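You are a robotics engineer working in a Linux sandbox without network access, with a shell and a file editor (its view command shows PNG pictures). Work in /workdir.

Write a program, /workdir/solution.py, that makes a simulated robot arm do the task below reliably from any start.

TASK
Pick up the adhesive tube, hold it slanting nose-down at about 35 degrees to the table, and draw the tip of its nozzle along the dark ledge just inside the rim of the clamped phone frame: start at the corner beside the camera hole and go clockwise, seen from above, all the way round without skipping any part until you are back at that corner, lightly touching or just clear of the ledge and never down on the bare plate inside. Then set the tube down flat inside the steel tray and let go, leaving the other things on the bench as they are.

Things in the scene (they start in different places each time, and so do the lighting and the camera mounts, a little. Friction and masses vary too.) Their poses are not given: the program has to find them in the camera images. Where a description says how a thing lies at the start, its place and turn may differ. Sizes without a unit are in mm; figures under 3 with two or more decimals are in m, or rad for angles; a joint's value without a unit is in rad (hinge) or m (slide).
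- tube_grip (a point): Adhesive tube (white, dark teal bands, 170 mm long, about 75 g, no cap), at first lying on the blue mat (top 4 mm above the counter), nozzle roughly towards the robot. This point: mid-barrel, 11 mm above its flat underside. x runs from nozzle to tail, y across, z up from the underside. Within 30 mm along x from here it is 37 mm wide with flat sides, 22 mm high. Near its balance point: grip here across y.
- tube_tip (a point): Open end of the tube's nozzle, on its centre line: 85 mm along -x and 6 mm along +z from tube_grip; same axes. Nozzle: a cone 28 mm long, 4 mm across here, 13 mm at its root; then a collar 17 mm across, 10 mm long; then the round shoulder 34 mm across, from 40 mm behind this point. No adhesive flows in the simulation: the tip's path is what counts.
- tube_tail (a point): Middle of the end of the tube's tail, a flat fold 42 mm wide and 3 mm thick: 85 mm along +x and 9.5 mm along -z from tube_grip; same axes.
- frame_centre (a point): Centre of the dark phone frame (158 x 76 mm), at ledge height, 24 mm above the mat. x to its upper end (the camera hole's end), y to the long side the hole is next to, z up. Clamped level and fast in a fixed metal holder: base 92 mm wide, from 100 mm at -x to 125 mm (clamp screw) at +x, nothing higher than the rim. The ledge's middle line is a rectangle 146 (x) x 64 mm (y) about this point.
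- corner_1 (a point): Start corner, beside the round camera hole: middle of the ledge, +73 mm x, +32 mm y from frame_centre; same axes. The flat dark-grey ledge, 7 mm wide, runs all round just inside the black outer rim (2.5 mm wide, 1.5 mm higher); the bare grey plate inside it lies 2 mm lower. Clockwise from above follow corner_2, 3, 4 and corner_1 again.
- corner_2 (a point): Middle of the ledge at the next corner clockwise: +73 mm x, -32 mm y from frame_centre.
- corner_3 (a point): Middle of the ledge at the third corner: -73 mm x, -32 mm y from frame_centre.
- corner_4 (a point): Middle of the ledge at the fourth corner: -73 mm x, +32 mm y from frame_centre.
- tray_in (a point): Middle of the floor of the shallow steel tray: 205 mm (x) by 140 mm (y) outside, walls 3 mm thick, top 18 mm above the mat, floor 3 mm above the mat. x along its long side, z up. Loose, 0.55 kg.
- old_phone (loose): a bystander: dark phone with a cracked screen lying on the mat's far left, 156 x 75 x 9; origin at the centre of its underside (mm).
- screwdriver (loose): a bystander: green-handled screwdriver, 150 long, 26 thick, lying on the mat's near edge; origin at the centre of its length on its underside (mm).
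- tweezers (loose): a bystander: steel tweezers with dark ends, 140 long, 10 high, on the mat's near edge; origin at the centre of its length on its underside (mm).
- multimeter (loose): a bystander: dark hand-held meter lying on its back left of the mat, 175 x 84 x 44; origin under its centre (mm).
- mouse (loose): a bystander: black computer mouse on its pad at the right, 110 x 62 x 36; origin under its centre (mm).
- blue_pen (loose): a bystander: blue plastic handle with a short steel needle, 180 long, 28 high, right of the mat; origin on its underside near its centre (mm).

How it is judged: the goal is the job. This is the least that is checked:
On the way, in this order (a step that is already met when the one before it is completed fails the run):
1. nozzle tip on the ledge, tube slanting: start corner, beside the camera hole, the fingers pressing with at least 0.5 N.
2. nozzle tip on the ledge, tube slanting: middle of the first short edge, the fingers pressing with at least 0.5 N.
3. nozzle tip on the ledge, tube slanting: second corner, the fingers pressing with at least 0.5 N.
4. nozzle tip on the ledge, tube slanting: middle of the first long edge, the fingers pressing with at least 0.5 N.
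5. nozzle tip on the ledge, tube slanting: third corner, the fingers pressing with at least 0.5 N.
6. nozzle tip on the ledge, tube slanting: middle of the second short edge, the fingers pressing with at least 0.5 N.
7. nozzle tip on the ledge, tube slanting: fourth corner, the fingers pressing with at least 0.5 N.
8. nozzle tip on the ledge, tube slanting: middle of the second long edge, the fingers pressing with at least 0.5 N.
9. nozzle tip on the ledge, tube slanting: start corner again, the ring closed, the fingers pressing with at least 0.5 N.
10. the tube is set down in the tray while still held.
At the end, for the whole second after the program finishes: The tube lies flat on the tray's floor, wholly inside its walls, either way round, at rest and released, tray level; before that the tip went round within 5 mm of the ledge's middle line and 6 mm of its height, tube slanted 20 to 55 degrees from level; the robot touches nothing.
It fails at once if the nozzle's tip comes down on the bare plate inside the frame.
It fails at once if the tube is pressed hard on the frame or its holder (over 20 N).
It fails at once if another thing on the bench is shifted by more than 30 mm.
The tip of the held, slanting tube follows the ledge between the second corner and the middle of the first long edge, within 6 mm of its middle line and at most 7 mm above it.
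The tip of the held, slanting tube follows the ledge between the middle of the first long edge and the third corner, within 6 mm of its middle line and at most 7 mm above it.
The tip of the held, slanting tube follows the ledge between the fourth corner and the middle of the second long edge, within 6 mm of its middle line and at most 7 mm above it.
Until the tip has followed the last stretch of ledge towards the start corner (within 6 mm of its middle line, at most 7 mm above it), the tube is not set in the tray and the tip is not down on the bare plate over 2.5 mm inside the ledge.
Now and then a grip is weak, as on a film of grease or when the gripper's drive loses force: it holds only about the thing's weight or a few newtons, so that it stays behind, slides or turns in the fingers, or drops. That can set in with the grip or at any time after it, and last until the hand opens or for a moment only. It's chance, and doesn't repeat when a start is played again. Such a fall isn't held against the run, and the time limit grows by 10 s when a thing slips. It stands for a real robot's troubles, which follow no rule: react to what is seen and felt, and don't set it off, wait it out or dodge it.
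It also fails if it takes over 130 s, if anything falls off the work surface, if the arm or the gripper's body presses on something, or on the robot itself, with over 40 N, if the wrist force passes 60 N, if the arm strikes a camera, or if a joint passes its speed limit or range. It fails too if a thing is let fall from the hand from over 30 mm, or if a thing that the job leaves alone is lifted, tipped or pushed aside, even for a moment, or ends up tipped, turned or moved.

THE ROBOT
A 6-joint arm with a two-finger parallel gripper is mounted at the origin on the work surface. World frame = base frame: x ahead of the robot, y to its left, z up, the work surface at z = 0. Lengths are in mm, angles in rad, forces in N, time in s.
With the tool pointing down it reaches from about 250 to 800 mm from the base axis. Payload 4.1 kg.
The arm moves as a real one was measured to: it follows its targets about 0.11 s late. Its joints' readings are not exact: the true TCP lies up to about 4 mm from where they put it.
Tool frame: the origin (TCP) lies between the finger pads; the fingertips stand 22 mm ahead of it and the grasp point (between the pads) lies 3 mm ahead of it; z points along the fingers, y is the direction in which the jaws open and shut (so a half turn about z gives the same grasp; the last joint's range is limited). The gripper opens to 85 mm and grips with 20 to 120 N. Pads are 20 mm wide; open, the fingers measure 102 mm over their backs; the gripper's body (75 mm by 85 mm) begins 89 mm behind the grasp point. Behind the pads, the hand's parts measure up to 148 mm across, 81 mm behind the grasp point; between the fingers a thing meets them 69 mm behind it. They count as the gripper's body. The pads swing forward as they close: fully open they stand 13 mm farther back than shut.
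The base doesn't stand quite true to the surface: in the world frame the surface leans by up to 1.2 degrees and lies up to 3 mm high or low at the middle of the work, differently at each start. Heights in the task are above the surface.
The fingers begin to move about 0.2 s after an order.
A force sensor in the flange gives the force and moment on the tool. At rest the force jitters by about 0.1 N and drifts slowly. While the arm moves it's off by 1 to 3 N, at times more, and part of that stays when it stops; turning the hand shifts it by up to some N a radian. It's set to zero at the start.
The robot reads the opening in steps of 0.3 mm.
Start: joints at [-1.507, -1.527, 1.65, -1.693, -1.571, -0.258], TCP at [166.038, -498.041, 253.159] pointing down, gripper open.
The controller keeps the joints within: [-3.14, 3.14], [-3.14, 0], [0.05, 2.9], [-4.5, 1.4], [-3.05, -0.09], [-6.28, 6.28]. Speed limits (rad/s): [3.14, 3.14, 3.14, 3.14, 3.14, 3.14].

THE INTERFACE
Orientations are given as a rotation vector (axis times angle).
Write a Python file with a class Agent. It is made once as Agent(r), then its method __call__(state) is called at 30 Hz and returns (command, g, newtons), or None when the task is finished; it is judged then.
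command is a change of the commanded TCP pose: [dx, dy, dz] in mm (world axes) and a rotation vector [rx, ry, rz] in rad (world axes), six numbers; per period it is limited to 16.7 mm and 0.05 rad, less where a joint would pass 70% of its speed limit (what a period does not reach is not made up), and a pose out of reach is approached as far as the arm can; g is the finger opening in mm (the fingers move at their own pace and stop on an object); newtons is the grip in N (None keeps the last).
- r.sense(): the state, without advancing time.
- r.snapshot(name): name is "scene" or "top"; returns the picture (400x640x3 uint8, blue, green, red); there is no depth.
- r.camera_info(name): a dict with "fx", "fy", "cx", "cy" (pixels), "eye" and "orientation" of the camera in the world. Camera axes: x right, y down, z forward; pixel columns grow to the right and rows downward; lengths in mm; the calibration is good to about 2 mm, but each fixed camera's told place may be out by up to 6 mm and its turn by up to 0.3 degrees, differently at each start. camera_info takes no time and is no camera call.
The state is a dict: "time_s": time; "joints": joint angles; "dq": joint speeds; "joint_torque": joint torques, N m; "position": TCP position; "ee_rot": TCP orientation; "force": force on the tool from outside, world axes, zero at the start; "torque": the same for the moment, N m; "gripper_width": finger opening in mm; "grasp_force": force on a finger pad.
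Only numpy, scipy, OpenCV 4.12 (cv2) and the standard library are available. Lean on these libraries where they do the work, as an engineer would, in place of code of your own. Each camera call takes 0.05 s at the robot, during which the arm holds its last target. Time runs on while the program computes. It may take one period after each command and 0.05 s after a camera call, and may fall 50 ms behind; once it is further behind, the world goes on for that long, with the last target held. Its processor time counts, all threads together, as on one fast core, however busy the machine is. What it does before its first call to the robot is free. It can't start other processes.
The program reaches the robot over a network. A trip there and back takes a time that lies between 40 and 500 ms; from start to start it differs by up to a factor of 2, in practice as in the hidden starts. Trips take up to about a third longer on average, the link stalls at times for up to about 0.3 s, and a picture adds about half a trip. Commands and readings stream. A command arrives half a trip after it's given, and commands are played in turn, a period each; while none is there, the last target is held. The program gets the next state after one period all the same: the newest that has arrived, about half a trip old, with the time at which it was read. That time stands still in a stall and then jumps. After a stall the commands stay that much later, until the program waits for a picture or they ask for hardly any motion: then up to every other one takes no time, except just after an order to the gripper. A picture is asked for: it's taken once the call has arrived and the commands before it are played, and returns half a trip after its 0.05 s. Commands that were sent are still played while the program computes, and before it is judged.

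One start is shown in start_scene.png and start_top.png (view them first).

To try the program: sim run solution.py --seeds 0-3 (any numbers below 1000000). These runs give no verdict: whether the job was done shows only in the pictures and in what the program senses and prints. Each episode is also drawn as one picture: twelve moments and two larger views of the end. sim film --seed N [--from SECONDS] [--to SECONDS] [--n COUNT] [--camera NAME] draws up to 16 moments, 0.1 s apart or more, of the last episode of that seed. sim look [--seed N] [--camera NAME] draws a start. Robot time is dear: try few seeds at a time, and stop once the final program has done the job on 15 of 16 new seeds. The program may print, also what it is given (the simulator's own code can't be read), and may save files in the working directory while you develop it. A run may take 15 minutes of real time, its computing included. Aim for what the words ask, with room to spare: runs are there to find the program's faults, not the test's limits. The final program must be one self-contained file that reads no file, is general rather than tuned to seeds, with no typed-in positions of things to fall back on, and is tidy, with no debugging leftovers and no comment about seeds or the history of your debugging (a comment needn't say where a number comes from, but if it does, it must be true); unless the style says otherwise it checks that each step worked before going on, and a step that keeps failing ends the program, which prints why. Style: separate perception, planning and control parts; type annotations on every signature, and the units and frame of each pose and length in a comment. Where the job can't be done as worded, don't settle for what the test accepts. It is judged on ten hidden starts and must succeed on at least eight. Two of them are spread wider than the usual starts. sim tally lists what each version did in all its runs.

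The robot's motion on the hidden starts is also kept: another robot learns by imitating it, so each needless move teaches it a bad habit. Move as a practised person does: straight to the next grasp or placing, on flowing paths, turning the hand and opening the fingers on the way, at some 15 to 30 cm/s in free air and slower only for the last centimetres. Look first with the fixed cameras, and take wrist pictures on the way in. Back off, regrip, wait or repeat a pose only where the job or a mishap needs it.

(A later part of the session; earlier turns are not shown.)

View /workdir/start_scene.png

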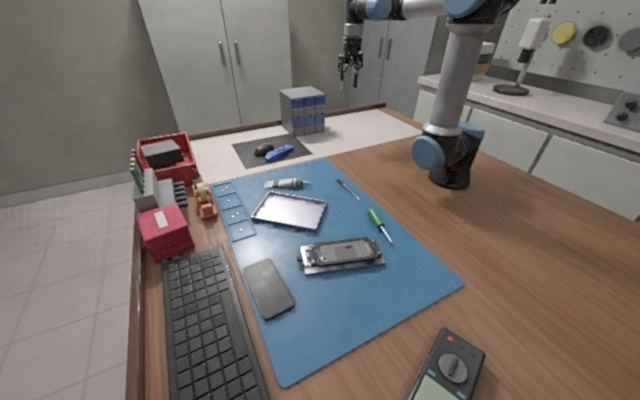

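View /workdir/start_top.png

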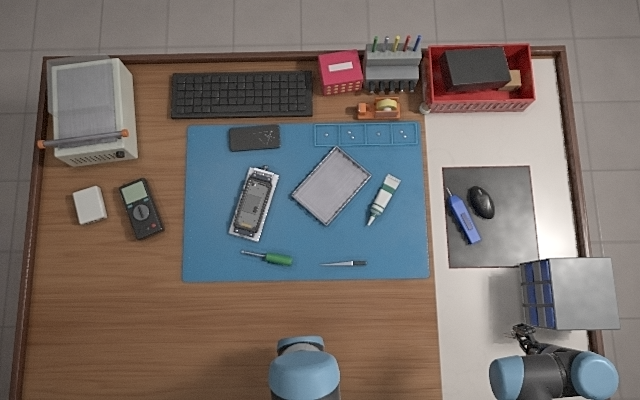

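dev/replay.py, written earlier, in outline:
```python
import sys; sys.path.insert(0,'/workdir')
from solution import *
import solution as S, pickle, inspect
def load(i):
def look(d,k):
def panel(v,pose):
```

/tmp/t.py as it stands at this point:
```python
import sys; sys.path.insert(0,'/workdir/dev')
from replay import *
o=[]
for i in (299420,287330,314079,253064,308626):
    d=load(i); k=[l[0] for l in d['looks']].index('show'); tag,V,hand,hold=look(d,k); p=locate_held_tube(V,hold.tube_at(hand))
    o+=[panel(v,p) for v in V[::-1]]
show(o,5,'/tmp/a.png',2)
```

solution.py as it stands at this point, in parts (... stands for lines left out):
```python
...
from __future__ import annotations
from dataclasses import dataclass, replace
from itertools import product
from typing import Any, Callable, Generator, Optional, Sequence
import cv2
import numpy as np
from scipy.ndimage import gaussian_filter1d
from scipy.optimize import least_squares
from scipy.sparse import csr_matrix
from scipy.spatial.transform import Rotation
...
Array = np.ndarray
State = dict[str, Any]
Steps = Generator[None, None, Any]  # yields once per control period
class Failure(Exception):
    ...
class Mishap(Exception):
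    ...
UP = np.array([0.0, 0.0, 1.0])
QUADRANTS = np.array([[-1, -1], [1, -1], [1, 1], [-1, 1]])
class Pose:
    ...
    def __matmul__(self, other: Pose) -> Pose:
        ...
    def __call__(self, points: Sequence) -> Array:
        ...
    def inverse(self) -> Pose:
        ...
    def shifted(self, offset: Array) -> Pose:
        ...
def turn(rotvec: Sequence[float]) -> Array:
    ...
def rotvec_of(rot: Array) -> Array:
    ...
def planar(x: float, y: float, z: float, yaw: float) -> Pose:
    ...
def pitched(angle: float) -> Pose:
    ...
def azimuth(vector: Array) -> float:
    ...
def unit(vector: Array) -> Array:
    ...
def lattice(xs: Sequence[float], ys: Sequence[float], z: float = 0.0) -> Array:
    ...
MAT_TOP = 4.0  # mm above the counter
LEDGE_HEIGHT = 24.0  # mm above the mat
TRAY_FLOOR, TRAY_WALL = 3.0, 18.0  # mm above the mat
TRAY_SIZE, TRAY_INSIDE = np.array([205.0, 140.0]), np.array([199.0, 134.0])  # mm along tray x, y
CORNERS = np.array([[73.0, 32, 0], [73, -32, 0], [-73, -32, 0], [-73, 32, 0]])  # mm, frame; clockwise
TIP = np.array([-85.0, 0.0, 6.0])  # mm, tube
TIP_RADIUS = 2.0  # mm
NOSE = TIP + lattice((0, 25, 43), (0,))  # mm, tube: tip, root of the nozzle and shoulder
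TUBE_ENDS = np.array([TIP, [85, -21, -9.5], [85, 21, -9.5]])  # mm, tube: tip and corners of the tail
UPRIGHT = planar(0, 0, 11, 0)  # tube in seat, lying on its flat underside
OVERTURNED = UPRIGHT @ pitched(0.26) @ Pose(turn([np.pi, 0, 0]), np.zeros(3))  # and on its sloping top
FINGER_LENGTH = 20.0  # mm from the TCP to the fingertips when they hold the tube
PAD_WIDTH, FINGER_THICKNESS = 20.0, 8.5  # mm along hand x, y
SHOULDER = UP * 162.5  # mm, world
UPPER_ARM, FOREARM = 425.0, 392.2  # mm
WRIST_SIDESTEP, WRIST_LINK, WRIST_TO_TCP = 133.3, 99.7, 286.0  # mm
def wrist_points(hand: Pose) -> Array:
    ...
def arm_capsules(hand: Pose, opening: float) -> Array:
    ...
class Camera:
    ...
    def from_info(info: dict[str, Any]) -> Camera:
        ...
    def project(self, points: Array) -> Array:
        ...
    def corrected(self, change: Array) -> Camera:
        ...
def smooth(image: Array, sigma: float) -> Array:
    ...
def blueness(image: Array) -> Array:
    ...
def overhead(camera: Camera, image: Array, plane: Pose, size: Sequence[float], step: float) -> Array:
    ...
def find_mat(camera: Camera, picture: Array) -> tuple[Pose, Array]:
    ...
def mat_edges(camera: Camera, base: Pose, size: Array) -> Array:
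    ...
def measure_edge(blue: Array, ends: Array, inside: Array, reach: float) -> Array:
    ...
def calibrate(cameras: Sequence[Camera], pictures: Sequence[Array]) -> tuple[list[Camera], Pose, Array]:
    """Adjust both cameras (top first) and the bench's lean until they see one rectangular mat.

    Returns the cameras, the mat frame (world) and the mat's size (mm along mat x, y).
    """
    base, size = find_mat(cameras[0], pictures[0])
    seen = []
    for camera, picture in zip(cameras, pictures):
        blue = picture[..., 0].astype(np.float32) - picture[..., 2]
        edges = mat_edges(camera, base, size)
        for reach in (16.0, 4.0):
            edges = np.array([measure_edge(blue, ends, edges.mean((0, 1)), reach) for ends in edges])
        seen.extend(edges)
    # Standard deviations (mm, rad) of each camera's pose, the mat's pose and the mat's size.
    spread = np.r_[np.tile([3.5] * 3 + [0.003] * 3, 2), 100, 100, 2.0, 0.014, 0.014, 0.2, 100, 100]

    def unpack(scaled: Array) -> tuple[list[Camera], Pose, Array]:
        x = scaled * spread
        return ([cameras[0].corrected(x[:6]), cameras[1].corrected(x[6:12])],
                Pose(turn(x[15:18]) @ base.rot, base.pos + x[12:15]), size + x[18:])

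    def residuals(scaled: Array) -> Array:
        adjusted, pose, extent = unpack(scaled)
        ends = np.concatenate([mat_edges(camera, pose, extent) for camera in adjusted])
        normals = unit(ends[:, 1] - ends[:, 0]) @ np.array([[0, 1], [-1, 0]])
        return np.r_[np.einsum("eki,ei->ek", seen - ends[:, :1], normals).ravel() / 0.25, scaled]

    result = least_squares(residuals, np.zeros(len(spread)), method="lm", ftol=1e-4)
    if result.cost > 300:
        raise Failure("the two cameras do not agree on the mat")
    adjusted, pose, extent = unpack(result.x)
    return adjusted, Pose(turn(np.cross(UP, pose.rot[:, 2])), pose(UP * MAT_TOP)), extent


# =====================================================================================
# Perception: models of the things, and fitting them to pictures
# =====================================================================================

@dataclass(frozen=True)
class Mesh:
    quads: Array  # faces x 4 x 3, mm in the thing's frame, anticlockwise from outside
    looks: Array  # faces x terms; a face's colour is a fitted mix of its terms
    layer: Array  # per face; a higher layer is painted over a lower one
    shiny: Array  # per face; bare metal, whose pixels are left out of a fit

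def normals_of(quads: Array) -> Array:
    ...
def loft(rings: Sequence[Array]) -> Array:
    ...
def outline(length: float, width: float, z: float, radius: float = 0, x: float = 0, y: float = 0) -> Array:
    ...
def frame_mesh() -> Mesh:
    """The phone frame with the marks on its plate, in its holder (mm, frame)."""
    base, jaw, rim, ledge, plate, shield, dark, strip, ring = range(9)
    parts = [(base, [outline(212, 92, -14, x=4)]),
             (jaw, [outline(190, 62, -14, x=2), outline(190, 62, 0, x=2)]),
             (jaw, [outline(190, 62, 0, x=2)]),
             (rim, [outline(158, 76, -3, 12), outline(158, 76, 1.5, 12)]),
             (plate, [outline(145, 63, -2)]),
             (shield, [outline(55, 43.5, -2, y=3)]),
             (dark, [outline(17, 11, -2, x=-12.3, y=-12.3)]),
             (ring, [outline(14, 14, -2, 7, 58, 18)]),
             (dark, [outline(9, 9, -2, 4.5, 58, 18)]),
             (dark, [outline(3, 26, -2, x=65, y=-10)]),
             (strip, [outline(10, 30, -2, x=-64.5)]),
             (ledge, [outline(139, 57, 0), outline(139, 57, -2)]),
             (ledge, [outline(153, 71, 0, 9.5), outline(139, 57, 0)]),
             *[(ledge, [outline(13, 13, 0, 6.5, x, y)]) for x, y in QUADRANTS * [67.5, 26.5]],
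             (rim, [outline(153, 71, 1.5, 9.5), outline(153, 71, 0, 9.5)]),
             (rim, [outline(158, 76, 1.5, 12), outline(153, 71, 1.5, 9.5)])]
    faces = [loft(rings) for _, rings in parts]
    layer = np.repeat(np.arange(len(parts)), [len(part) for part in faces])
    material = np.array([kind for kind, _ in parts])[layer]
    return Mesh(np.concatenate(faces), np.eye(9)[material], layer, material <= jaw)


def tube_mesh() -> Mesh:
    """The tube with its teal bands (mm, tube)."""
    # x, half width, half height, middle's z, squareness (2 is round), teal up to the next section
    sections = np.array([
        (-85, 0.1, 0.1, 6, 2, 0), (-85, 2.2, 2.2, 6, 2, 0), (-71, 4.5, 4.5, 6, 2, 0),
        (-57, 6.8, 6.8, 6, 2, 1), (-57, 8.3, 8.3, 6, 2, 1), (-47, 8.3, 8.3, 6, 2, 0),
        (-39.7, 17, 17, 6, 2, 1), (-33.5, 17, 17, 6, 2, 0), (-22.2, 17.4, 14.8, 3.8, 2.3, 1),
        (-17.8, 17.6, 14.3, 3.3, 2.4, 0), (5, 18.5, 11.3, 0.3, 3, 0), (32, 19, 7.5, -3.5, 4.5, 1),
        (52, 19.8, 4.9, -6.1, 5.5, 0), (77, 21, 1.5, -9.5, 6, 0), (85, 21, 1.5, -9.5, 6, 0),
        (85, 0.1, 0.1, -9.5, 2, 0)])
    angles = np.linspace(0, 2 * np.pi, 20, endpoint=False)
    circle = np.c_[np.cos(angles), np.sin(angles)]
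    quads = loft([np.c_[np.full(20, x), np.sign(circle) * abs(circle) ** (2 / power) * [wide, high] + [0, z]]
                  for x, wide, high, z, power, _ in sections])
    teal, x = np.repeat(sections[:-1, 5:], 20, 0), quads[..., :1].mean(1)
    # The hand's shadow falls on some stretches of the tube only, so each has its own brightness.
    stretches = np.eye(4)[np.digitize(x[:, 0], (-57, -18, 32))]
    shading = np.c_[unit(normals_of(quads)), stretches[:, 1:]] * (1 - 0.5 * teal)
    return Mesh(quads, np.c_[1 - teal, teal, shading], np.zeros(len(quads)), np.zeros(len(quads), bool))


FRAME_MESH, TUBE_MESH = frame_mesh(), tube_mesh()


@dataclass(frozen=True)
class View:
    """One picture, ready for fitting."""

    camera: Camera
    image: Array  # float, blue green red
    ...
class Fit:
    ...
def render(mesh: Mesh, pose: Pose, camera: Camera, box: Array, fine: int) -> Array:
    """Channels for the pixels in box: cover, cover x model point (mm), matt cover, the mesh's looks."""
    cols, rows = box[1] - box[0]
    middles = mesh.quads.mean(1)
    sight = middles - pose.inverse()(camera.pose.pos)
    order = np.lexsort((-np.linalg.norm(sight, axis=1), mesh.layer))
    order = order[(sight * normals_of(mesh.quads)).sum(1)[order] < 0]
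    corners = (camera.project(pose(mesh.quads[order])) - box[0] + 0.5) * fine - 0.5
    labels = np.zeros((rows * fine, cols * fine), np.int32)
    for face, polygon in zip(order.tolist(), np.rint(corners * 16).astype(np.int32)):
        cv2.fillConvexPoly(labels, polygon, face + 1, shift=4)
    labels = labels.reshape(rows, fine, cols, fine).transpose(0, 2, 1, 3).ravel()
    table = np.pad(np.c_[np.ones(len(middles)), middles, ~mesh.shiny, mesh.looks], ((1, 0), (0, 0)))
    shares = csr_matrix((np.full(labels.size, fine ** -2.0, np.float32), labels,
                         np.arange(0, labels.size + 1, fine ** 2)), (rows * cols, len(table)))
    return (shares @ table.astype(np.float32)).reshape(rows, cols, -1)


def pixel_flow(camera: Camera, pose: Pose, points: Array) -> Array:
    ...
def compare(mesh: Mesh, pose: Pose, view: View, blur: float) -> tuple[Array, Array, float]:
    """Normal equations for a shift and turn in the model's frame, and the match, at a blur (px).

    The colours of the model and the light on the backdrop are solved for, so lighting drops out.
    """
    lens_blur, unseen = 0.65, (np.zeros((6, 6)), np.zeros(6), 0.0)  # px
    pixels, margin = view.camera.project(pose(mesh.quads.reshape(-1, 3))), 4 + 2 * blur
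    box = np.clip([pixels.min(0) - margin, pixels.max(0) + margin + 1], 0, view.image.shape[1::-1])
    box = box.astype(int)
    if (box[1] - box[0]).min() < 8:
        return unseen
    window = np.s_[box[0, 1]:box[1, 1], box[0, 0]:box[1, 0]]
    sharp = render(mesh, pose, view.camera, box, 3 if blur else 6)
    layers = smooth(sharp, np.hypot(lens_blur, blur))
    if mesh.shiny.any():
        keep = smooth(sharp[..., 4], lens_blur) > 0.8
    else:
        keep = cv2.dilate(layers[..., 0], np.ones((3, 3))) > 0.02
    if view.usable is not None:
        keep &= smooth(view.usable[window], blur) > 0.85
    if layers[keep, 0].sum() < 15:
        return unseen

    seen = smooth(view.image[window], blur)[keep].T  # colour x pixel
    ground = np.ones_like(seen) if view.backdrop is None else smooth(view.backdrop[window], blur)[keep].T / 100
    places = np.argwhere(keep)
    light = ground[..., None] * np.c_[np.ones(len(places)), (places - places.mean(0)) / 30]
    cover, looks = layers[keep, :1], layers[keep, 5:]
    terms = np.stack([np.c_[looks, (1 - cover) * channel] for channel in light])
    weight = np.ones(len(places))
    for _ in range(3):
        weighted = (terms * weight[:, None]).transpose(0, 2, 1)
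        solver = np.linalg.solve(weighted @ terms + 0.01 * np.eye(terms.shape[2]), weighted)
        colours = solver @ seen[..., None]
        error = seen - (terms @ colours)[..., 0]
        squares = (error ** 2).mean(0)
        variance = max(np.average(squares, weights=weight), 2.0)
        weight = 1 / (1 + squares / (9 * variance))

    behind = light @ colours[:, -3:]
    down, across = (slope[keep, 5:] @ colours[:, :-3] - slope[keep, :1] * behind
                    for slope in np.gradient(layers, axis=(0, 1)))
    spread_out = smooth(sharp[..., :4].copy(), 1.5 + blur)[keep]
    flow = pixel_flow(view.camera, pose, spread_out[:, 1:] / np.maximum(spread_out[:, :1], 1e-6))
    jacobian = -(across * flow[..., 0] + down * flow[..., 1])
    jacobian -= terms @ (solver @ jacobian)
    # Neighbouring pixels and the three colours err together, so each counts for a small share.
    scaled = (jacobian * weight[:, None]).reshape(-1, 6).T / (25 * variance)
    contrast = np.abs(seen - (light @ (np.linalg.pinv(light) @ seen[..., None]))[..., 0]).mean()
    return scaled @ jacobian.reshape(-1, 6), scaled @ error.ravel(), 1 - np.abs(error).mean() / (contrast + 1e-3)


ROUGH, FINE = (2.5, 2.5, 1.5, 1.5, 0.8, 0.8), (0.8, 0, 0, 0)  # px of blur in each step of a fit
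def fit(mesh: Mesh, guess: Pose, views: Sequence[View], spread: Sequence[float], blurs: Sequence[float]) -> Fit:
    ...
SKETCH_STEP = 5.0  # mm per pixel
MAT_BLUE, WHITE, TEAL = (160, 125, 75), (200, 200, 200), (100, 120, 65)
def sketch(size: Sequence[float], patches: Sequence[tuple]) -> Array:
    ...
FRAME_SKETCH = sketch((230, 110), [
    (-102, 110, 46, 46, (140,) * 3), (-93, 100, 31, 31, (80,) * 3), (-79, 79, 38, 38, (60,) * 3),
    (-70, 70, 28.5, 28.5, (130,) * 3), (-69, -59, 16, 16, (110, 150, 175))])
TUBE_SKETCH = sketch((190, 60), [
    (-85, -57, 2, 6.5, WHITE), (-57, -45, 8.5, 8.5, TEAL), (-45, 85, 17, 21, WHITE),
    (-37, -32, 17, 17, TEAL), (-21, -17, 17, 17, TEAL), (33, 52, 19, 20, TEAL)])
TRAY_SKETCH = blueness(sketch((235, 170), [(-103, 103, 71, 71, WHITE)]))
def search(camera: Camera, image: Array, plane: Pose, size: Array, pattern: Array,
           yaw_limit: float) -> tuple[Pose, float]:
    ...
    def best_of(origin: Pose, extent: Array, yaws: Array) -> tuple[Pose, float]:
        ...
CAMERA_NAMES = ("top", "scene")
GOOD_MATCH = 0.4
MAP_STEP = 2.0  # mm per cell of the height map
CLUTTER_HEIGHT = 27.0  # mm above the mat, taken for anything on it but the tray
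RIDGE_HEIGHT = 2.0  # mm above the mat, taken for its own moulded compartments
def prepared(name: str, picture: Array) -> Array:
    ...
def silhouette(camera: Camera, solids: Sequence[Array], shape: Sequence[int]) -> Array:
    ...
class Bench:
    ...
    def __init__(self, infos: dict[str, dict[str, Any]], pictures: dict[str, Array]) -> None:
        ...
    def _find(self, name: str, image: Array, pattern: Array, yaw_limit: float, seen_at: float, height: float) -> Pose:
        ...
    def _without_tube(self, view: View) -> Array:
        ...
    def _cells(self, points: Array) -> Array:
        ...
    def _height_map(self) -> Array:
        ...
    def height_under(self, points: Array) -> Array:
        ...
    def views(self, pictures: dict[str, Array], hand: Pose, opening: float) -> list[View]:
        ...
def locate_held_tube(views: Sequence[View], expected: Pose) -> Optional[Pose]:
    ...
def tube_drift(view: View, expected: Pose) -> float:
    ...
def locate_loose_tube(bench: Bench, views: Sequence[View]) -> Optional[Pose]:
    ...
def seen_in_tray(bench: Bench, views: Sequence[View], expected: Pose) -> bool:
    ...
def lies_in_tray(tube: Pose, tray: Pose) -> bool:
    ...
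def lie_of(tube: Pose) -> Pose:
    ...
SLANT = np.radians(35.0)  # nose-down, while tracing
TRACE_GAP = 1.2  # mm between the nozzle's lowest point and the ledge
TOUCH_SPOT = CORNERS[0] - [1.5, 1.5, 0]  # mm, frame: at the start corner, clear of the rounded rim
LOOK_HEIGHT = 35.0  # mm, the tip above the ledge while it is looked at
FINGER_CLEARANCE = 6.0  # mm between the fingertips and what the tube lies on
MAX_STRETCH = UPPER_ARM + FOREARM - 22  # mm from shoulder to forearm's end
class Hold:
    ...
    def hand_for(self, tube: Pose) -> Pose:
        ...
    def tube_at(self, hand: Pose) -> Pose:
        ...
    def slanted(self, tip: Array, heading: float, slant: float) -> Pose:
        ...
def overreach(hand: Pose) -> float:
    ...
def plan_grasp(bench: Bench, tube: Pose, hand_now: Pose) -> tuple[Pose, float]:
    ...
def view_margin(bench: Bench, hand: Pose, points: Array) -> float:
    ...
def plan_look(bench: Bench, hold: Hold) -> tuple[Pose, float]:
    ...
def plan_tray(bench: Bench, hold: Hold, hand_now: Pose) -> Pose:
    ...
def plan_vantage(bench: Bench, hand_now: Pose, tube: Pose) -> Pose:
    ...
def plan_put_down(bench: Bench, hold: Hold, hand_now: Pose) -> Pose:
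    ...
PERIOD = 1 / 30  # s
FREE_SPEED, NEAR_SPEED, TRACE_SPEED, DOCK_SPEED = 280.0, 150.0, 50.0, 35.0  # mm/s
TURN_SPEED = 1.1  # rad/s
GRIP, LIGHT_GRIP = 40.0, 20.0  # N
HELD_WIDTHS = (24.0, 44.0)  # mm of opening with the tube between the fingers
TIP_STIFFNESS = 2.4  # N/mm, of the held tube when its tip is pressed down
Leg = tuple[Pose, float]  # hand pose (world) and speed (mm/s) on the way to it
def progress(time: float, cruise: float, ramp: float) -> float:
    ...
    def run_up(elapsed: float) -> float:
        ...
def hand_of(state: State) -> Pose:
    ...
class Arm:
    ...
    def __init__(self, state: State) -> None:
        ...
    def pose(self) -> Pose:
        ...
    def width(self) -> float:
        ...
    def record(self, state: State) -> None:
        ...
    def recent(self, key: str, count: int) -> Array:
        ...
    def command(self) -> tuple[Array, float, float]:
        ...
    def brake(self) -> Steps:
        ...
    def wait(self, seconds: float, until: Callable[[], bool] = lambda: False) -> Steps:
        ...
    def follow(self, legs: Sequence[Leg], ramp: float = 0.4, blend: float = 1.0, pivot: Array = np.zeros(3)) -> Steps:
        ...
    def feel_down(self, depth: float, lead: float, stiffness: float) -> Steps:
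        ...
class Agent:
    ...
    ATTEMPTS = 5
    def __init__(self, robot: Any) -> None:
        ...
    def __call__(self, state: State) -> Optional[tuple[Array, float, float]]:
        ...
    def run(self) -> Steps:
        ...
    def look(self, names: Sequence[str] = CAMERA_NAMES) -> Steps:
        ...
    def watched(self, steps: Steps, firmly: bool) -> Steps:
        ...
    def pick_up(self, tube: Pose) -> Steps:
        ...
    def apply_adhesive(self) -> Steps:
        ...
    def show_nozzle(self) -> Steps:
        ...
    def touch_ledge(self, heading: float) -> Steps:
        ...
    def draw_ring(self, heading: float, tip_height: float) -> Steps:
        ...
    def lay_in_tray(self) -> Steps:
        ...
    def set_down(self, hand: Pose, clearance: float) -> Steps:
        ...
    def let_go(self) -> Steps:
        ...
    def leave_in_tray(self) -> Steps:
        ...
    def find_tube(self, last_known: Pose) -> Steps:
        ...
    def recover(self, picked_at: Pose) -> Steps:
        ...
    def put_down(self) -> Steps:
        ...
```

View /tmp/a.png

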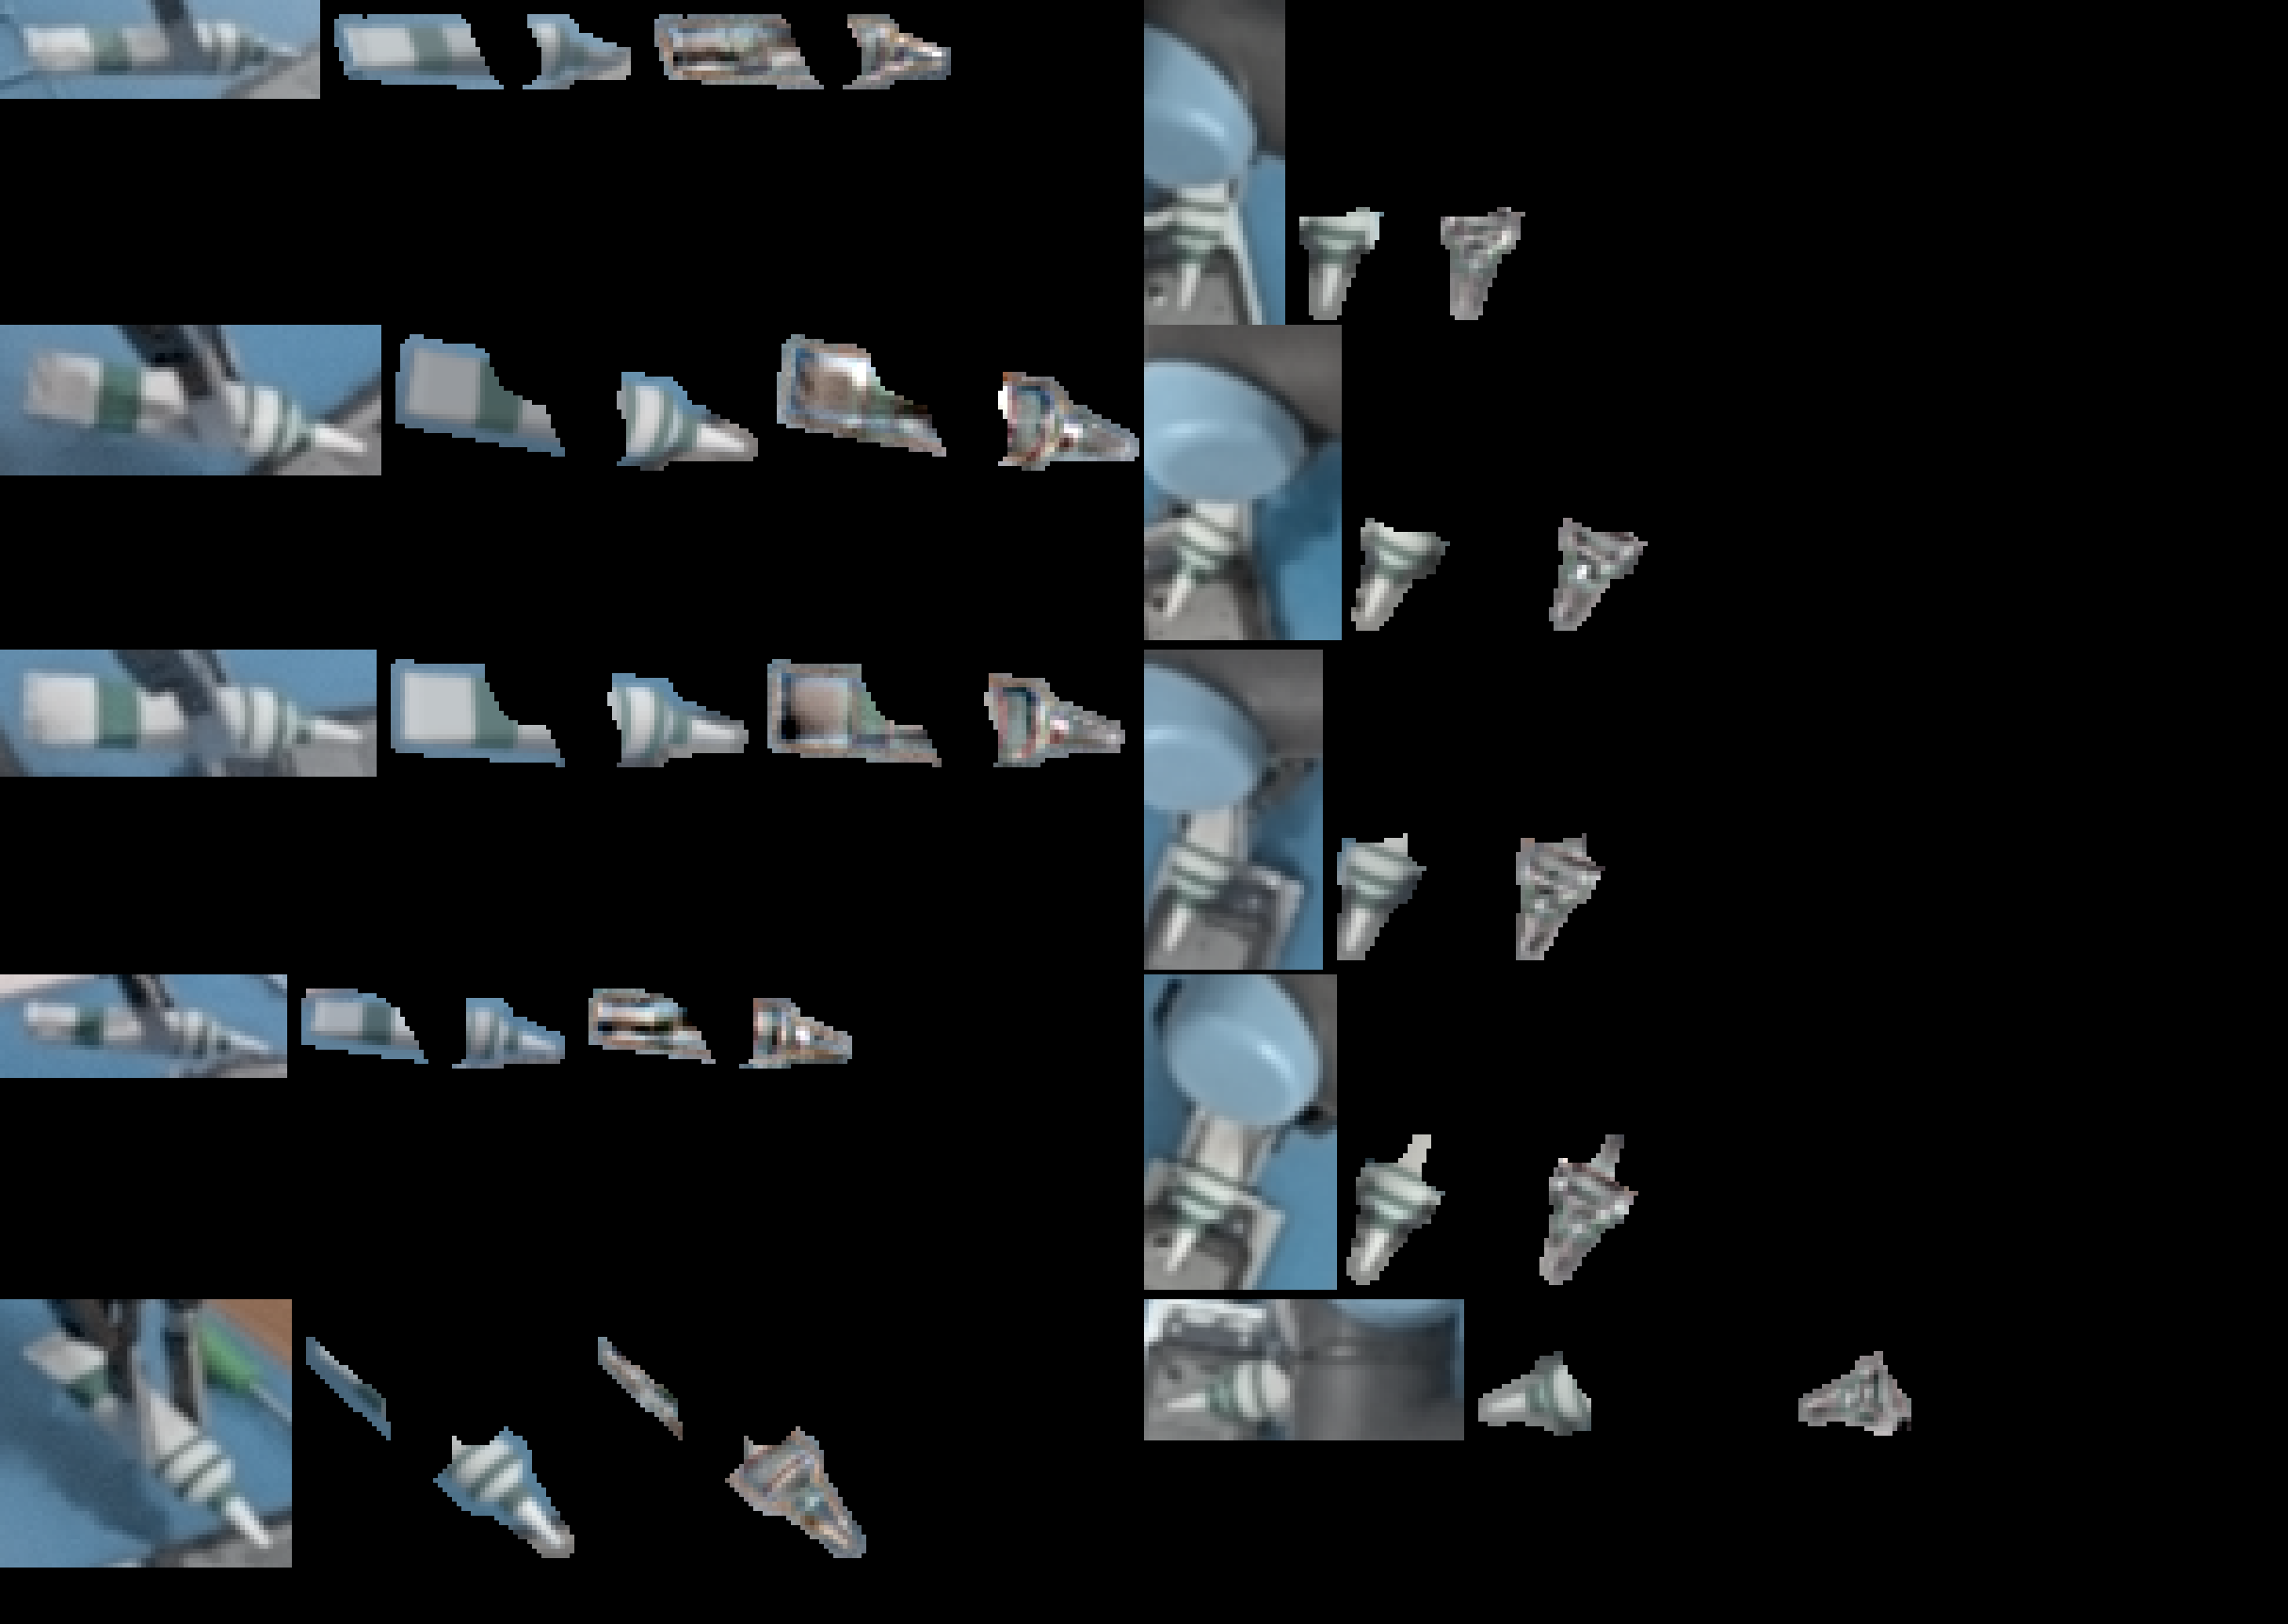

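```bash
cd /workdir/dev; cat > gt.py <<'E'
from replay import *
import glob
def cases():
    out=[]
    for f in sorted(glob.glob('../data/run_*.pkl')):
        i=int(f.split('_')[1][:-4]); d=load(i); L=d['log']; b=d['bench']
        starts=[j for j in range(1,len(L)) if L[j][0]=='touch' and L[j-1][0]=='show']
        shows=[k for k,l in enumerate(d['looks']) if l[0]=='show']
        for n,j in enumerate(starts):
            t=L[j][1]['time_s']; k=max(k for k in shows if d['looks'][k][1][-1][2]['time_s']<=t+.2)
            if i==299420 and n>0: continue
            z=np.array([l[2][2] for l in L[j:j+400]]); m=j+20+np.argmax(np.diff(z[20:])>1e-3)
            seg=L[m-25:m+16]; Z=np.array([l[1]['position'][2] for l in seg]); F=np.array([l[1]['force'][2] for l in seg])
            c=least_squares(lambda p:p[0]+p[1]*np.maximum(p[2]-Z,0)-F,[F[0],2.4,Z[20]]).x
            zc=c[2] if c[1]>.8 and c[1]*(c[2]-Z.min())>1.5 else Z.min()-.5
            tag,V,hand,hold=look(d,k); ht=Pose(L[m][3],np.r_[L[m][2][:2],zc])
            true=b.frame(TOUCH_SPOT+UP*1.64)[2]-hold.tube_at(ht)(TIP)[2]
            end=None
            if k+1<len(d['looks']) and d['looks'][k+1][0] in('ring','touch'): end=look(d,k+1)
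            out.append(dict(id=i,V=V,ex=hold.tube_at(hand),true=true,k=c[1],end=end,bench=b,hold=hold))
    return out
if __name__=='__main__':
    C=cases(); print([c['id'] for c in C]); print('true',np.array([c['true'] for c in C])); print('k   ',np.array([c['k'] for c in C]))
    def ev(name,f):
        P=[f(c) for c in C]; O=np.array([p(TIP)-c['ex'](TIP) for p,c in zip(P,C)]); e=O[:,2]-[c['true'] for c in C]
        print(name.ljust(14),e,'mean %.2f sd %.2f'%(e.mean(),e.std())); return O
    M=TUBE_MESH; nose=M.quads[...,0].mean(1)<-5; N=Mesh(M.quads[nose],M.looks[nose],M.layer[nose],M.shiny[nose])
    O0=ev('now',lambda c:locate_held_tube(c['V'],c['ex']))
    ev('long free',lambda c:fit(M,c['ex'],c['V'],(5,5,5,0,.02,0),ROUGH+(0,)*12).pose)
    O1=ev('nopitch',lambda c:fit(M,c['ex'],c['V'],(5,5,5,0,0,0),ROUGH+FINE).pose)
    O1=ev('nopitch long',lambda c:fit(M,c['ex'],c['V'],(5,5,5,0,0,0),ROUGH+(0,)*12).pose)
    ev('rough only',lambda c:fit(M,c['ex'],c['V'],(5,5,5,0,0,0),ROUGH[:4]).pose)
    def two(c):
        r=fit(M,c['ex'],c['V'],(5,5,5,0,0,0),ROUGH).pose
        V=[]
        for v in c['V']:
            t=silhouette(v.camera,[r(M.quads[M.quads[...,0].mean(1)>0].reshape(-1,3))],v.image.shape); V.append(replace(v,usable=v.usable*(1-cv2.dilate(t,np.ones((7,7))))))
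        return fit(M,r,V,(5,5,5,0,0,0),(0,)*6).pose
    O2=ev('nose',two); print((O1-O0).T,(O2-O1).T,sep='\n')
E
OPENBLAS_NUM_THREADS=1 python3 gt.py
```

```text
Traceback (most recent call last):
  File "/workdir/dev/gt.py", line 23, in <module>
    C=cases(); print([c['id'] for c in C]); print('true',np.array([c['true'] for c in C])); print('k   ',np.array([c['k'] for c in C]))
  File "/workdir/dev/gt.py", line 10, in cases
    t=L[j][1]['time_s']; k=max(k for k in shows if d['looks'][k][1][-1][2]['time_s']<=t+.2)
                           ~~~^^^^^^^^^^^^^^^^^^^^^^^^^^^^^^^^^^^^^^^^^^^^^^^^^^^^^^^^^^^^^
ValueError: max() iterable argument is empty
```

```bash
cd /workdir/dev; sed -i "s/<=t+.2)/<=t+1.5)/" gt.py; OPENBLAS_NUM_THREADS=1 python3 gt.py
```

```text
[253064, 253064, 253064, 253091, 258086, 263734, 267900, 275415, 275563, 281436, 287330, 299420, 308626, 314079]
true [ 4.87  3.    6.12  1.94 -1.16  0.36 -0.09  1.02  1.06 -0.51  6.39 -1.55  1.05  1.63]
k    [1.64 1.03 0.71 1.22 1.48 1.04 1.14 1.59 1.7  1.66 0.72 1.12 1.41 1.5 ]
now            [-3.78 -1.81 -4.45 -0.53 -1.04  0.54 -1.41  0.72 -0.03  0.6  -5.36 -3.26 -1.59 -1.22] mean -1.62 sd 1.87
long free      [-3.51 -1.6  -4.4  -0.49 -0.92  0.51 -1.58  0.69 -0.05  0.71 -5.34 -2.16 -1.6  -1.19] mean -1.49 sd 1.79
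nopitch        [-2.26 -0.47 -3.91  0.25  0.12  0.68 -1.    0.44  0.04  2.54 -4.93  1.84 -1.42  0.49] mean -0.54 sd 1.98
nopitch long   [-2.23 -0.48 -3.91  0.26  0.19  0.67 -1.02  0.45  0.04  2.53 -4.95  1.83 -1.46  0.46] mean -0.54 sd 1.98
rough only     [ 0.02  1.43 -2.02 -0.88 -2.45  0.3  -0.98 -0.31  0.62  2.29 -5.62  3.16 -1.92  1.12] mean -0.37 sd 2.14
nose           [-3.64 -2.13 -5.06 -0.64  0.01  0.09 -1.06  0.31 -0.33  0.86 -5.26  0.21 -1.44 -0.82] mean -1.35 sd 1.91
[[-0.73 -0.55 -0.23 -0.47  0.02 -0.1  -0.11  0.25  0.   -0.95 -0.53 -1.97 -0.01 -0.98]
 [ 0.18  0.21  0.09  0.16  0.42 -0.04  0.22 -0.12 -0.14  0.22  0.14  0.16  0.07 -0.1 ]
 [ 1.55  1.33  0.54  0.79  1.23  0.13  0.39 -0.27  0.07  1.94  0.42  5.09  0.13  1.68]]
[[ 0.42  0.36  0.24  0.23  0.21  0.1   0.14  0.14 -0.21  0.68  0.26  0.34  0.09  0.43]
 [-0.08 -0.08 -0.06 -0.15  0.15 -0.03 -0.   -0.1   0.27 -0.22  0.06  0.01  0.    0.27]
 [-1.41 -1.65 -1.16 -0.9  -0.18 -0.58 -0.03 -0.14 -0.37 -1.67 -0.31 -1.62  0.01 -1.29]]
```

```bash
cd /workdir/dev; cat > /tmp/t.py <<'E'
import sys; sys.path.insert(0,'/workdir/dev')
from replay import *
np.set_printoptions(precision=1,linewidth=220)
for i in [int(a) for a in sys.argv[1:]]:
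    L=pickle.load(open(f'/workdir/data/run_{i}.pkl','rb'))['log']
    j=[j for j in range(1,len(L)) if L[j][0]=='touch' and L[j-1][0]=='show'][0]
    z=np.array([l[2][2] for l in L[j:j+400]]); m=j+20+np.argmax(np.diff(z[20:])>1e-3)
    seg=L[max(m-78,j+40):m+32:3]; Z=np.array([l[1]['position'][2] for l in seg]); F=np.array([l[1]['force'] for l in seg]); T=np.array([l[1]['torque'] for l in seg])
    R=L[m][3]; print(i,'w',L[m][1]['gripper_width']); f=lambda a:' '.join('%5.1f'%x for x in a)
    print(' z',f(Z-Z.min())); print(' F',f(F[:,2]-np.median(F[:6,2]))); print(' H',f((F-np.median(F[:6],0))@R[:,0])); print(' T',f(100*(T-np.median(T[:6],0))@R[:,1]))
E
python3 /tmp/t.py 253064 287330 299420 314079 258086 308626 275415 263734
```

```text
253064 w 33.491
 z   9.2   8.9   8.5   7.7   7.3   7.3   7.2   7.0   6.7   6.2   5.6   5.4   5.3   5.2   4.8   4.3   3.8   3.7   3.5   3.4   3.1   2.8   2.3   2.0   1.9   1.6   1.4   1.1   0.6   0.5   0.4   0.2   0.0   0.2   1.3   2.8   3.3
 F  -0.2  -0.0  -0.1   0.2   0.3   0.0   0.5   0.7   0.5  -0.1   0.4   0.2  -0.1   0.1   0.6   0.4   0.7   1.2   1.1   1.1   1.1   1.6   1.6   1.7   1.7   1.9   2.5   2.9   3.6   3.7   4.2   4.4   4.3   3.6   2.4   1.6   1.3
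 H   0.1  -0.0   0.5   0.0  -0.3  -0.1  -0.1   0.3   0.2   0.6   0.2  -0.0  -0.4  -0.0  -0.5  -0.4  -0.0  -0.6  -0.7  -0.9  -0.5  -0.8  -0.7  -0.5  -1.0  -0.6  -0.9  -0.3  -0.3  -0.3  -0.0   0.1  -0.5  -1.8  -2.3  -1.2  -1.2
 T  -0.4  -0.2   0.1  -0.1   0.5   0.1  -0.4  -0.2   0.4  -1.0  -3.9  -5.0  -6.0  -7.4 -10.1 -14.0 -16.2 -17.3 -18.2 -19.7 -21.2 -22.1 -24.1 -23.2 -24.1 -22.2 -22.2 -20.2 -18.1 -16.8 -18.2 -17.7 -16.6 -61.2 -59.3 -41.1 -33.6
287330 w 33.491
 z   8.6   8.5   8.3   7.8   7.4   6.8   6.7   6.6   6.5   6.0   5.8   5.5   4.8   4.8   4.7   4.4   4.2   3.9   3.4   3.1   2.9   2.8   2.6   2.2   1.8   1.8   1.3   1.2   1.0   0.8   0.6   0.2   0.0   0.1   0.9   2.5   3.3
 F  -0.1   0.1  -0.0   0.1   0.0  -0.6  -0.6  -0.3  -0.6  -1.0  -0.9  -0.5  -0.3  -0.1   0.1   0.1  -0.1   0.1   1.3   1.0   1.1   1.2   1.0   1.1   1.5   1.7   2.0   1.9   2.2   2.3   2.4   2.5   2.3   2.0   1.1   0.5   0.6
 H  -0.1  -0.3   0.3   0.1   0.1  -0.1  -0.4  -0.1   0.2  -0.1  -0.4   0.3   0.1  -0.3   0.2   0.3   0.3  -0.2   0.3   0.2   0.5   0.2   0.2   0.5   0.4   0.1   0.6   0.6   0.8   0.7   0.8   1.2   1.4   0.9  -0.2  -0.7  -1.2
 T  -0.8  -0.2   0.5  -0.4   0.1   0.5   0.1   0.7   0.5  -0.1   0.2   0.3  -0.6   0.5  -0.1  -1.4  -0.7  -1.3  -1.7  -3.1  -3.1  -1.3  -0.6   1.2   2.6   2.7   4.3   5.9   4.8   8.3   7.5   7.5   6.8  -5.5 -29.1 -26.3 -21.1
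299420 w 33.804
 z   9.9   9.9   9.5   8.7   8.2   8.0   8.0   7.9   7.2   6.8   6.2   6.1   6.1   5.6   5.2   4.9   4.6   4.3   4.0   3.6   3.1   2.8   2.4   2.2   1.9   1.5   1.1   0.8   0.6   0.3   0.1   0.0   0.1   1.8   3.1   9.4  29.5
 F  -0.1  -0.4   0.0   0.1  -0.0   0.3   0.1   0.5   0.2   0.5   0.4   0.4   0.4  -0.3   0.1  -0.5  -0.6  -0.6  -0.0   0.0  -0.1   0.4   0.9   1.1   2.1   2.4   2.5   3.0   3.1   3.3   3.4   3.4   2.6  -0.7  -1.0  -0.4  -0.7
 H   0.2   0.1  -0.8  -0.3   0.3  -0.1   0.3   0.4   0.2   0.8   1.0   0.8   0.8   0.4   0.5   0.4   0.9   0.8   0.7   0.5   0.7   0.7  -0.5   0.7   0.5   0.9   0.7   1.0   1.4   1.2   1.3   1.8   1.2   0.2   0.2  -0.5   0.2
 T  -0.1   0.6  -0.0  -0.4   0.0  -0.1   0.2   0.0  -0.5   0.0  -0.4  -0.8  -0.8   1.1   0.8   0.5   0.9   0.6   0.3  -0.1   0.4   0.2   0.3   1.2  -0.7   1.4   3.0   2.0   3.7   4.2   6.0   6.1 -11.2  -9.9   2.0   0.9   1.4
314079 w 33.804
 z   7.0   6.8   6.8   6.8   6.7   6.1   5.5   5.0   4.8   4.5   3.9   3.5   3.2   2.9   2.4   2.4   2.4   1.4   1.4   1.2   0.9   0.8   0.5   0.0   0.0   0.6   1.8   3.2   3.3   3.2
 F  -0.1   0.2   0.2   0.1  -0.1  -0.4  -0.1  -0.4  -0.5  -0.6  -0.2   0.7   0.6   0.6   0.9   0.9   0.9   1.7   1.9   2.8   2.6   3.2   3.7   3.9   3.7   2.0  -0.1   0.8  -0.5  -0.5
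 H   0.2   0.1  -0.1  -0.2  -0.2   0.2   0.3   0.3  -0.2   0.1   0.4   0.8   0.4  -0.1   0.3   0.3   0.3   0.5   0.6   0.7   1.0   0.7   0.6   1.4   0.5  -0.2   0.4   1.1   0.0  -0.2
 T   0.0  -0.5  -0.1   0.1  -0.2  -0.0  -0.5   0.8   1.2   0.1  -0.6  -3.7  -1.9  -3.0  -3.7  -3.7  -3.7  -5.7  -7.3  -7.3  -6.8  -6.7  -6.4  -6.5 -31.0 -51.0 -31.2 -11.0   0.4  -1.0
258086 w 33.804
 z   7.7   7.2   7.1   7.1   6.8   6.3   5.7   5.2   5.1   4.6   4.1   3.6   3.3   3.2   2.9   2.3   1.6   1.4   1.3   1.0   0.5   0.0   0.0   0.6   2.7   3.5   3.7   3.7
 F   0.3   0.1   0.0  -0.0  -0.2  -0.5   0.4   0.4   0.7   0.4   0.5   0.8   1.0   1.2   1.4   1.4   2.0   3.1   2.9   3.3   4.5   4.9   4.2   2.4   1.6   0.7   0.3   0.2
 H  -0.2   0.2   0.0   0.1   0.0   0.0  -0.2  -0.5  -1.0  -1.0  -1.3  -1.0  -0.4  -0.4   0.2  -0.0   0.2   0.3   0.3   0.5   0.4   0.2  -0.4  -1.8  -0.3  -0.2  -0.1  -0.4
 T   0.0  -0.2  -0.2   0.1   0.1   2.2   0.2   3.8   4.4   4.6   6.1   4.3   2.1   1.5  -2.5  -6.1  -5.1  -4.0  -2.3  -2.6   1.7   3.6 -13.8 -50.3 -22.6  -5.2  -7.1  -2.5
308626 w 33.804
 z   8.8   7.9   7.9   7.9   7.8   7.7   7.1   6.4   6.1   6.0   5.9   5.3   4.7   4.4   4.2   3.9   3.3   3.1   2.7   2.4   2.1   1.6   1.5   1.1   1.0   0.8   0.2   0.0   0.0   1.2   2.4   3.2   3.4
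 F   0.1  -0.1  -0.1  -0.1   0.2   0.1   0.0  -0.3  -0.3  -0.3  -0.2  -0.2   0.6  -0.2   0.1  -0.1   0.3   0.2   0.0   0.7   1.2   1.7   2.0   2.6   2.6   3.0   3.5   3.8   3.9   0.4  -0.3   0.1  -0.2
 H  -0.3   0.2  -0.3  -0.0  -0.0   0.1  -0.0  -0.5  -0.2  -0.2  -0.3   0.0  -0.4  -0.2   0.0  -0.3  -0.1  -0.3  -0.8  -0.8  -0.8  -0.4  -0.5   0.0  -0.6   0.3   0.1   0.2   0.3  -0.4   0.3   0.8  -1.2
 T  -0.3   0.2   0.4   0.3  -0.2  -0.5   0.3   0.9   0.2   0.1   0.6   0.9  -1.4  -0.7   0.1  -0.1   0.4   0.8   1.0   1.4   2.3  -9.2 -10.0  -6.9  -6.7  -5.2  -0.4  -1.3  -4.7 -18.5   3.1  -3.9  -3.1
275415 w 33.804
 z   4.8   4.4   4.4   4.1   3.6   3.0   2.6   2.3   2.0   1.6   1.3   1.1   0.9   0.4   0.2   0.0   0.4   1.7   3.0   3.1   3.1
 F   0.1   0.0   0.1  -0.1  -0.0  -0.2   0.0   0.6   1.1   2.2   2.1   2.6   2.8   3.6   4.3   4.4   2.8   1.4  -0.2  -0.3  -1.6
 H  -0.2  -0.2   0.1   0.3  -0.2  -0.1   0.1   0.3  -0.0   0.2   0.2   0.4   0.4  -0.0  -0.2  -0.1  -1.7  -0.7   0.1   1.0   0.5
 T   0.9  -0.0  -0.5   0.7   0.8  -1.2  -1.2  -2.4  -5.1  -8.1  -8.9  -9.9 -11.5 -14.8 -16.9 -24.2 -68.4 -45.3 -14.9  -0.5   1.1
263734 w 33.804
 z   5.9   5.6   5.6   5.5   5.3   4.9   4.6   3.8   3.4   3.1   2.8   2.3   2.1   1.6   1.3   1.0   0.7   0.3   0.0   0.6   2.3   4.1   5.2   5.2   5.1
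 F  -0.1   0.1   0.1   0.2  -0.1  -0.1   0.4   0.3   1.2   0.6   1.0   0.9   0.9   1.8   2.2   2.9   2.8   3.2   3.6   1.8   0.2   0.2   0.9   0.4   0.1
 H   0.1  -0.1  -0.2  -0.1  -0.3   0.7   0.5   0.3  -0.2   0.1   0.0  -0.0  -0.2   0.3   0.8   0.8   1.3   0.9   1.4  -0.1   0.1  -0.0  -0.5   0.1  -0.2
 T  -0.3   0.1   0.2   0.1   0.4  -1.0  -2.0  -0.6  -0.6  -0.6  -1.7  -1.5  -2.2  -1.5  -1.6  -2.2  -1.2  -0.4   0.4 -24.9  -3.0  -0.7  -0.7   0.3   0.0
```

```bash
cd /workdir; python3 - <<'E'
s=open('solution.py').read()
def rep(a,b):
    global s
    assert s.count(a)==1,a
    s=s.replace(a,b)
rep('''    shiny: Array  # per face; bare metal, whose pixels are left out of a fit
''','''    trusted: Array  # per face; whether its pixels take part in a fit
    outlined: bool  # whether the ground just round the thing takes part too
''')
rep("layer, material <= jaw)","layer, material > jaw, outlined=False)")
rep("np.zeros(len(quads)), np.zeros(len(quads), bool))","np.zeros(len(quads)), np.ones(len(quads), bool), True)")
rep("FRAME_MESH, TUBE_MESH = frame_mesh(), tube_mesh()\n","FRAME_MESH, TUBE_MESH = frame_mesh(), tube_mesh()\nNOSE_MESH = replace(TUBE_MESH, trusted=TUBE_MESH.quads[..., 0].mean(1) < 0)\n")
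rep("middles, ~mesh.shiny, mesh.looks","middles, mesh.trusted, mesh.looks")
rep("(mm), matt cover, the mesh's looks","(mm), trusted cover, looks")
rep('''    if mesh.shiny.any():
        keep = smooth(sharp[..., 4], lens_blur) > 0.8
    else:
        keep = cv2.dilate(layers[..., 0], np.ones((3, 3))) > 0.02
''','''    if mesh.outlined:
        keep = (cv2.dilate(layers[..., 4], np.ones((3, 3))) > 0.02) & (layers[..., 0] - layers[..., 4] < 0.1)
    else:
        keep = smooth(sharp[..., 4], lens_blur) > 0.8
''')
open('solution.py','w').write(s)
s=open('dev/gt.py').read()
rep("seg=L[m-25:m+16];","seg=[l for l in L[j+30:m+12] if l[1]['position'][2]<z[np.argmax(abs(np.diff(z[15:]))<1e-4)+15]+.6];")
rep("[F[0],2.4,Z[20]]).x","[F[0],1.2,Z.min()+3]).x")
rep("zc=c[2] if c[1]>.8 and c[1]*(c[2]-Z.min())>1.5 else Z.min()-.5","zc=c[2]+.3")
s=s[:s.index("if __name__")]+'''
def mesh(kind):
    M=TUBE_MESH; teal=M.looks[:,1:2]; x=M.quads[...,:1].mean(1); n=unit(normals_of(M.quads)); a=1-.5*teal; st=np.eye(4)[np.digitize(x[:,0],(-57,-18,32))]
    L={'now':M.looks,'plain':np.c_[1-teal,teal,n*a],'split':np.c_[1-teal,teal,st[:,1:]*a,n*a*(x<0),n*a*(x>0)],
       'quad':np.c_[1-teal,teal,st[:,1:]*a,n*a,n[:,2:]**2*a],'quad2':np.c_[1-teal,teal,st[:,1:]*a,n*a*(x<0),n[:,1:]*a*(x>0),n[:,2:]**2*a*(x<0)]}[kind]
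    return replace(M,looks=L),replace(NOSE_MESH,looks=L)
def gam(V,g): return [replace(v,image=(200*(v.image/200)**g).astype(np.float32),backdrop=(200*(v.backdrop/200)**g).astype(np.float32)) for v in V]
if __name__=='__main__':
    C=cases(); print([c['id'] for c in C]); print('true',np.array([c['true'] for c in C])); print('k   ',np.array([c['k'] for c in C]))
    for kind in ('now','plain','split','quad','quad2'):
      for g in (1,2):
        M,N=mesh(kind); e=[];p=[];m=[];XY=[]
        for c in C:
            V=gam(c['V'],g); r=fit(M,c['ex'],V,(5,5,5,0,0,0),ROUGH).pose
            w=fit(M,r,V,(5,5,5,0,.05,0),(0,)*6); p.append(np.degrees(rotvec_of((r.inverse()@w.pose).rot)[1]))
            f=fit(N,r,V,(5,5,5,0,0,0),(.8,0,0,0,0)); e.append((f.pose(TIP)-c['ex'](TIP))[2]-c['true']); m.append(f.match); XY.append((f.pose(TIP)-c['ex'](TIP))[:2])
        e=np.array(e);p=np.array(p); print(kind,g,e,'z %.2f %.2f | pitch %.2f %.2f max %.1f'%(e.mean(),e.std(),p.mean(),p.std(),abs(p).max()),np.mean(m,0),np.min(m,0),np.mean(XY,0))
'''
open('dev/gt.py','w').write(s)
E
cd dev; OPENBLAS_NUM_THREADS=1 python3 gt.py
```

```text
[253064, 253064, 253064, 253091, 258086, 263734, 267900, 275415, 275563, 281436, 287330, 299420, 308626, 314079]
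true [ 2.02  1.86  0.34  0.36 -2.82 -0.47 -0.7   0.71  0.48 -0.77  0.84 -1.77  0.47 -0.2 ]
k    [0.78 0.87 0.54 0.97 1.03 1.01 1.13 1.58 1.62 1.51 0.6  1.19 1.29 1.  ]
now 1 [-0.76 -0.92  0.8   0.99  1.67  0.91 -0.49  0.62  0.28  1.14  0.31  0.45 -0.88  1.01] z 0.37 0.80 | pitch -0.92 0.81 max 2.3 [0.79 0.71] [0.7  0.52] [0.51 1.77]
now 2 [-0.66 -0.99  0.83  0.88  1.62  0.86 -0.42  0.75  0.64  1.19  0.35  0.16 -0.79  1.07] z 0.39 0.78 | pitch -1.03 0.80 max 2.3 [0.78 0.72] [0.68 0.55] [0.59 1.84]
plain 1 [-0.79 -1.05  0.86  0.9   1.61  0.86 -0.39  0.6  -0.43  1.15  0.33  0.4  -0.81  1.07] z 0.31 0.82 | pitch -1.40 0.74 max 2.4 [0.78 0.68] [0.7  0.49] [0.58 1.74]
plain 2 [-0.89 -1.06  0.73  0.67  1.52  0.77 -0.32  0.66 -0.14  1.15  0.42 -0.   -0.69  1.11] z 0.28 0.78 | pitch -1.46 0.75 max 2.6 [0.77 0.69] [0.67 0.51] [0.65 1.79]
split 1 [-0.81 -0.98  0.67  1.    1.67  0.91 -0.47  0.62  0.24  1.13  0.31  0.43 -0.88  1.03] z 0.35 0.80 | pitch -1.03 0.74 max 2.2 [0.79 0.71] [0.7  0.53] [0.52 1.77]
split 2 [-0.68 -0.97  0.62  0.88  1.64  0.84 -0.41  0.75  0.62  1.15  0.36  0.09 -0.78  1.07] z 0.37 0.77 | pitch -1.15 0.75 max 2.3 [0.78 0.72] [0.67 0.55] [0.59 1.83]
quad 1 [-0.92 -1.02  0.48  0.97  1.61  0.95 -0.49  0.59  0.23  1.14  0.38  0.86 -0.85  1.05] z 0.36 0.82 | pitch -0.90 0.82 max 2.3 [0.79 0.72] [0.7  0.58] [0.56 1.79]
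quad 2 [-0.72 -0.92  0.66  0.9   1.64  0.93 -0.42  0.71  0.61  1.12  0.44  0.86 -0.72  1.12] z 0.44 0.77 | pitch -1.01 0.81 max 2.3 [0.78 0.73] [0.68 0.61] [0.61 1.85]
quad2 1 [-1.01 -1.07  0.53  0.98  1.6   0.94 -0.49  0.59  0.21  1.13  0.38  0.86 -0.85  1.04] z 0.35 0.84 | pitch -1.01 0.70 max 2.0 [0.79 0.72] [0.7  0.58] [0.56 1.78]
quad2 2 [-0.74 -0.95  0.58  0.9   1.63  0.94 -0.42  0.69  0.58  1.13  0.44  0.82 -0.73  1.11] z 0.43 0.78 | pitch -1.16 0.73 max 2.2 [0.78 0.73] [0.68 0.61] [0.61 1.85]
```

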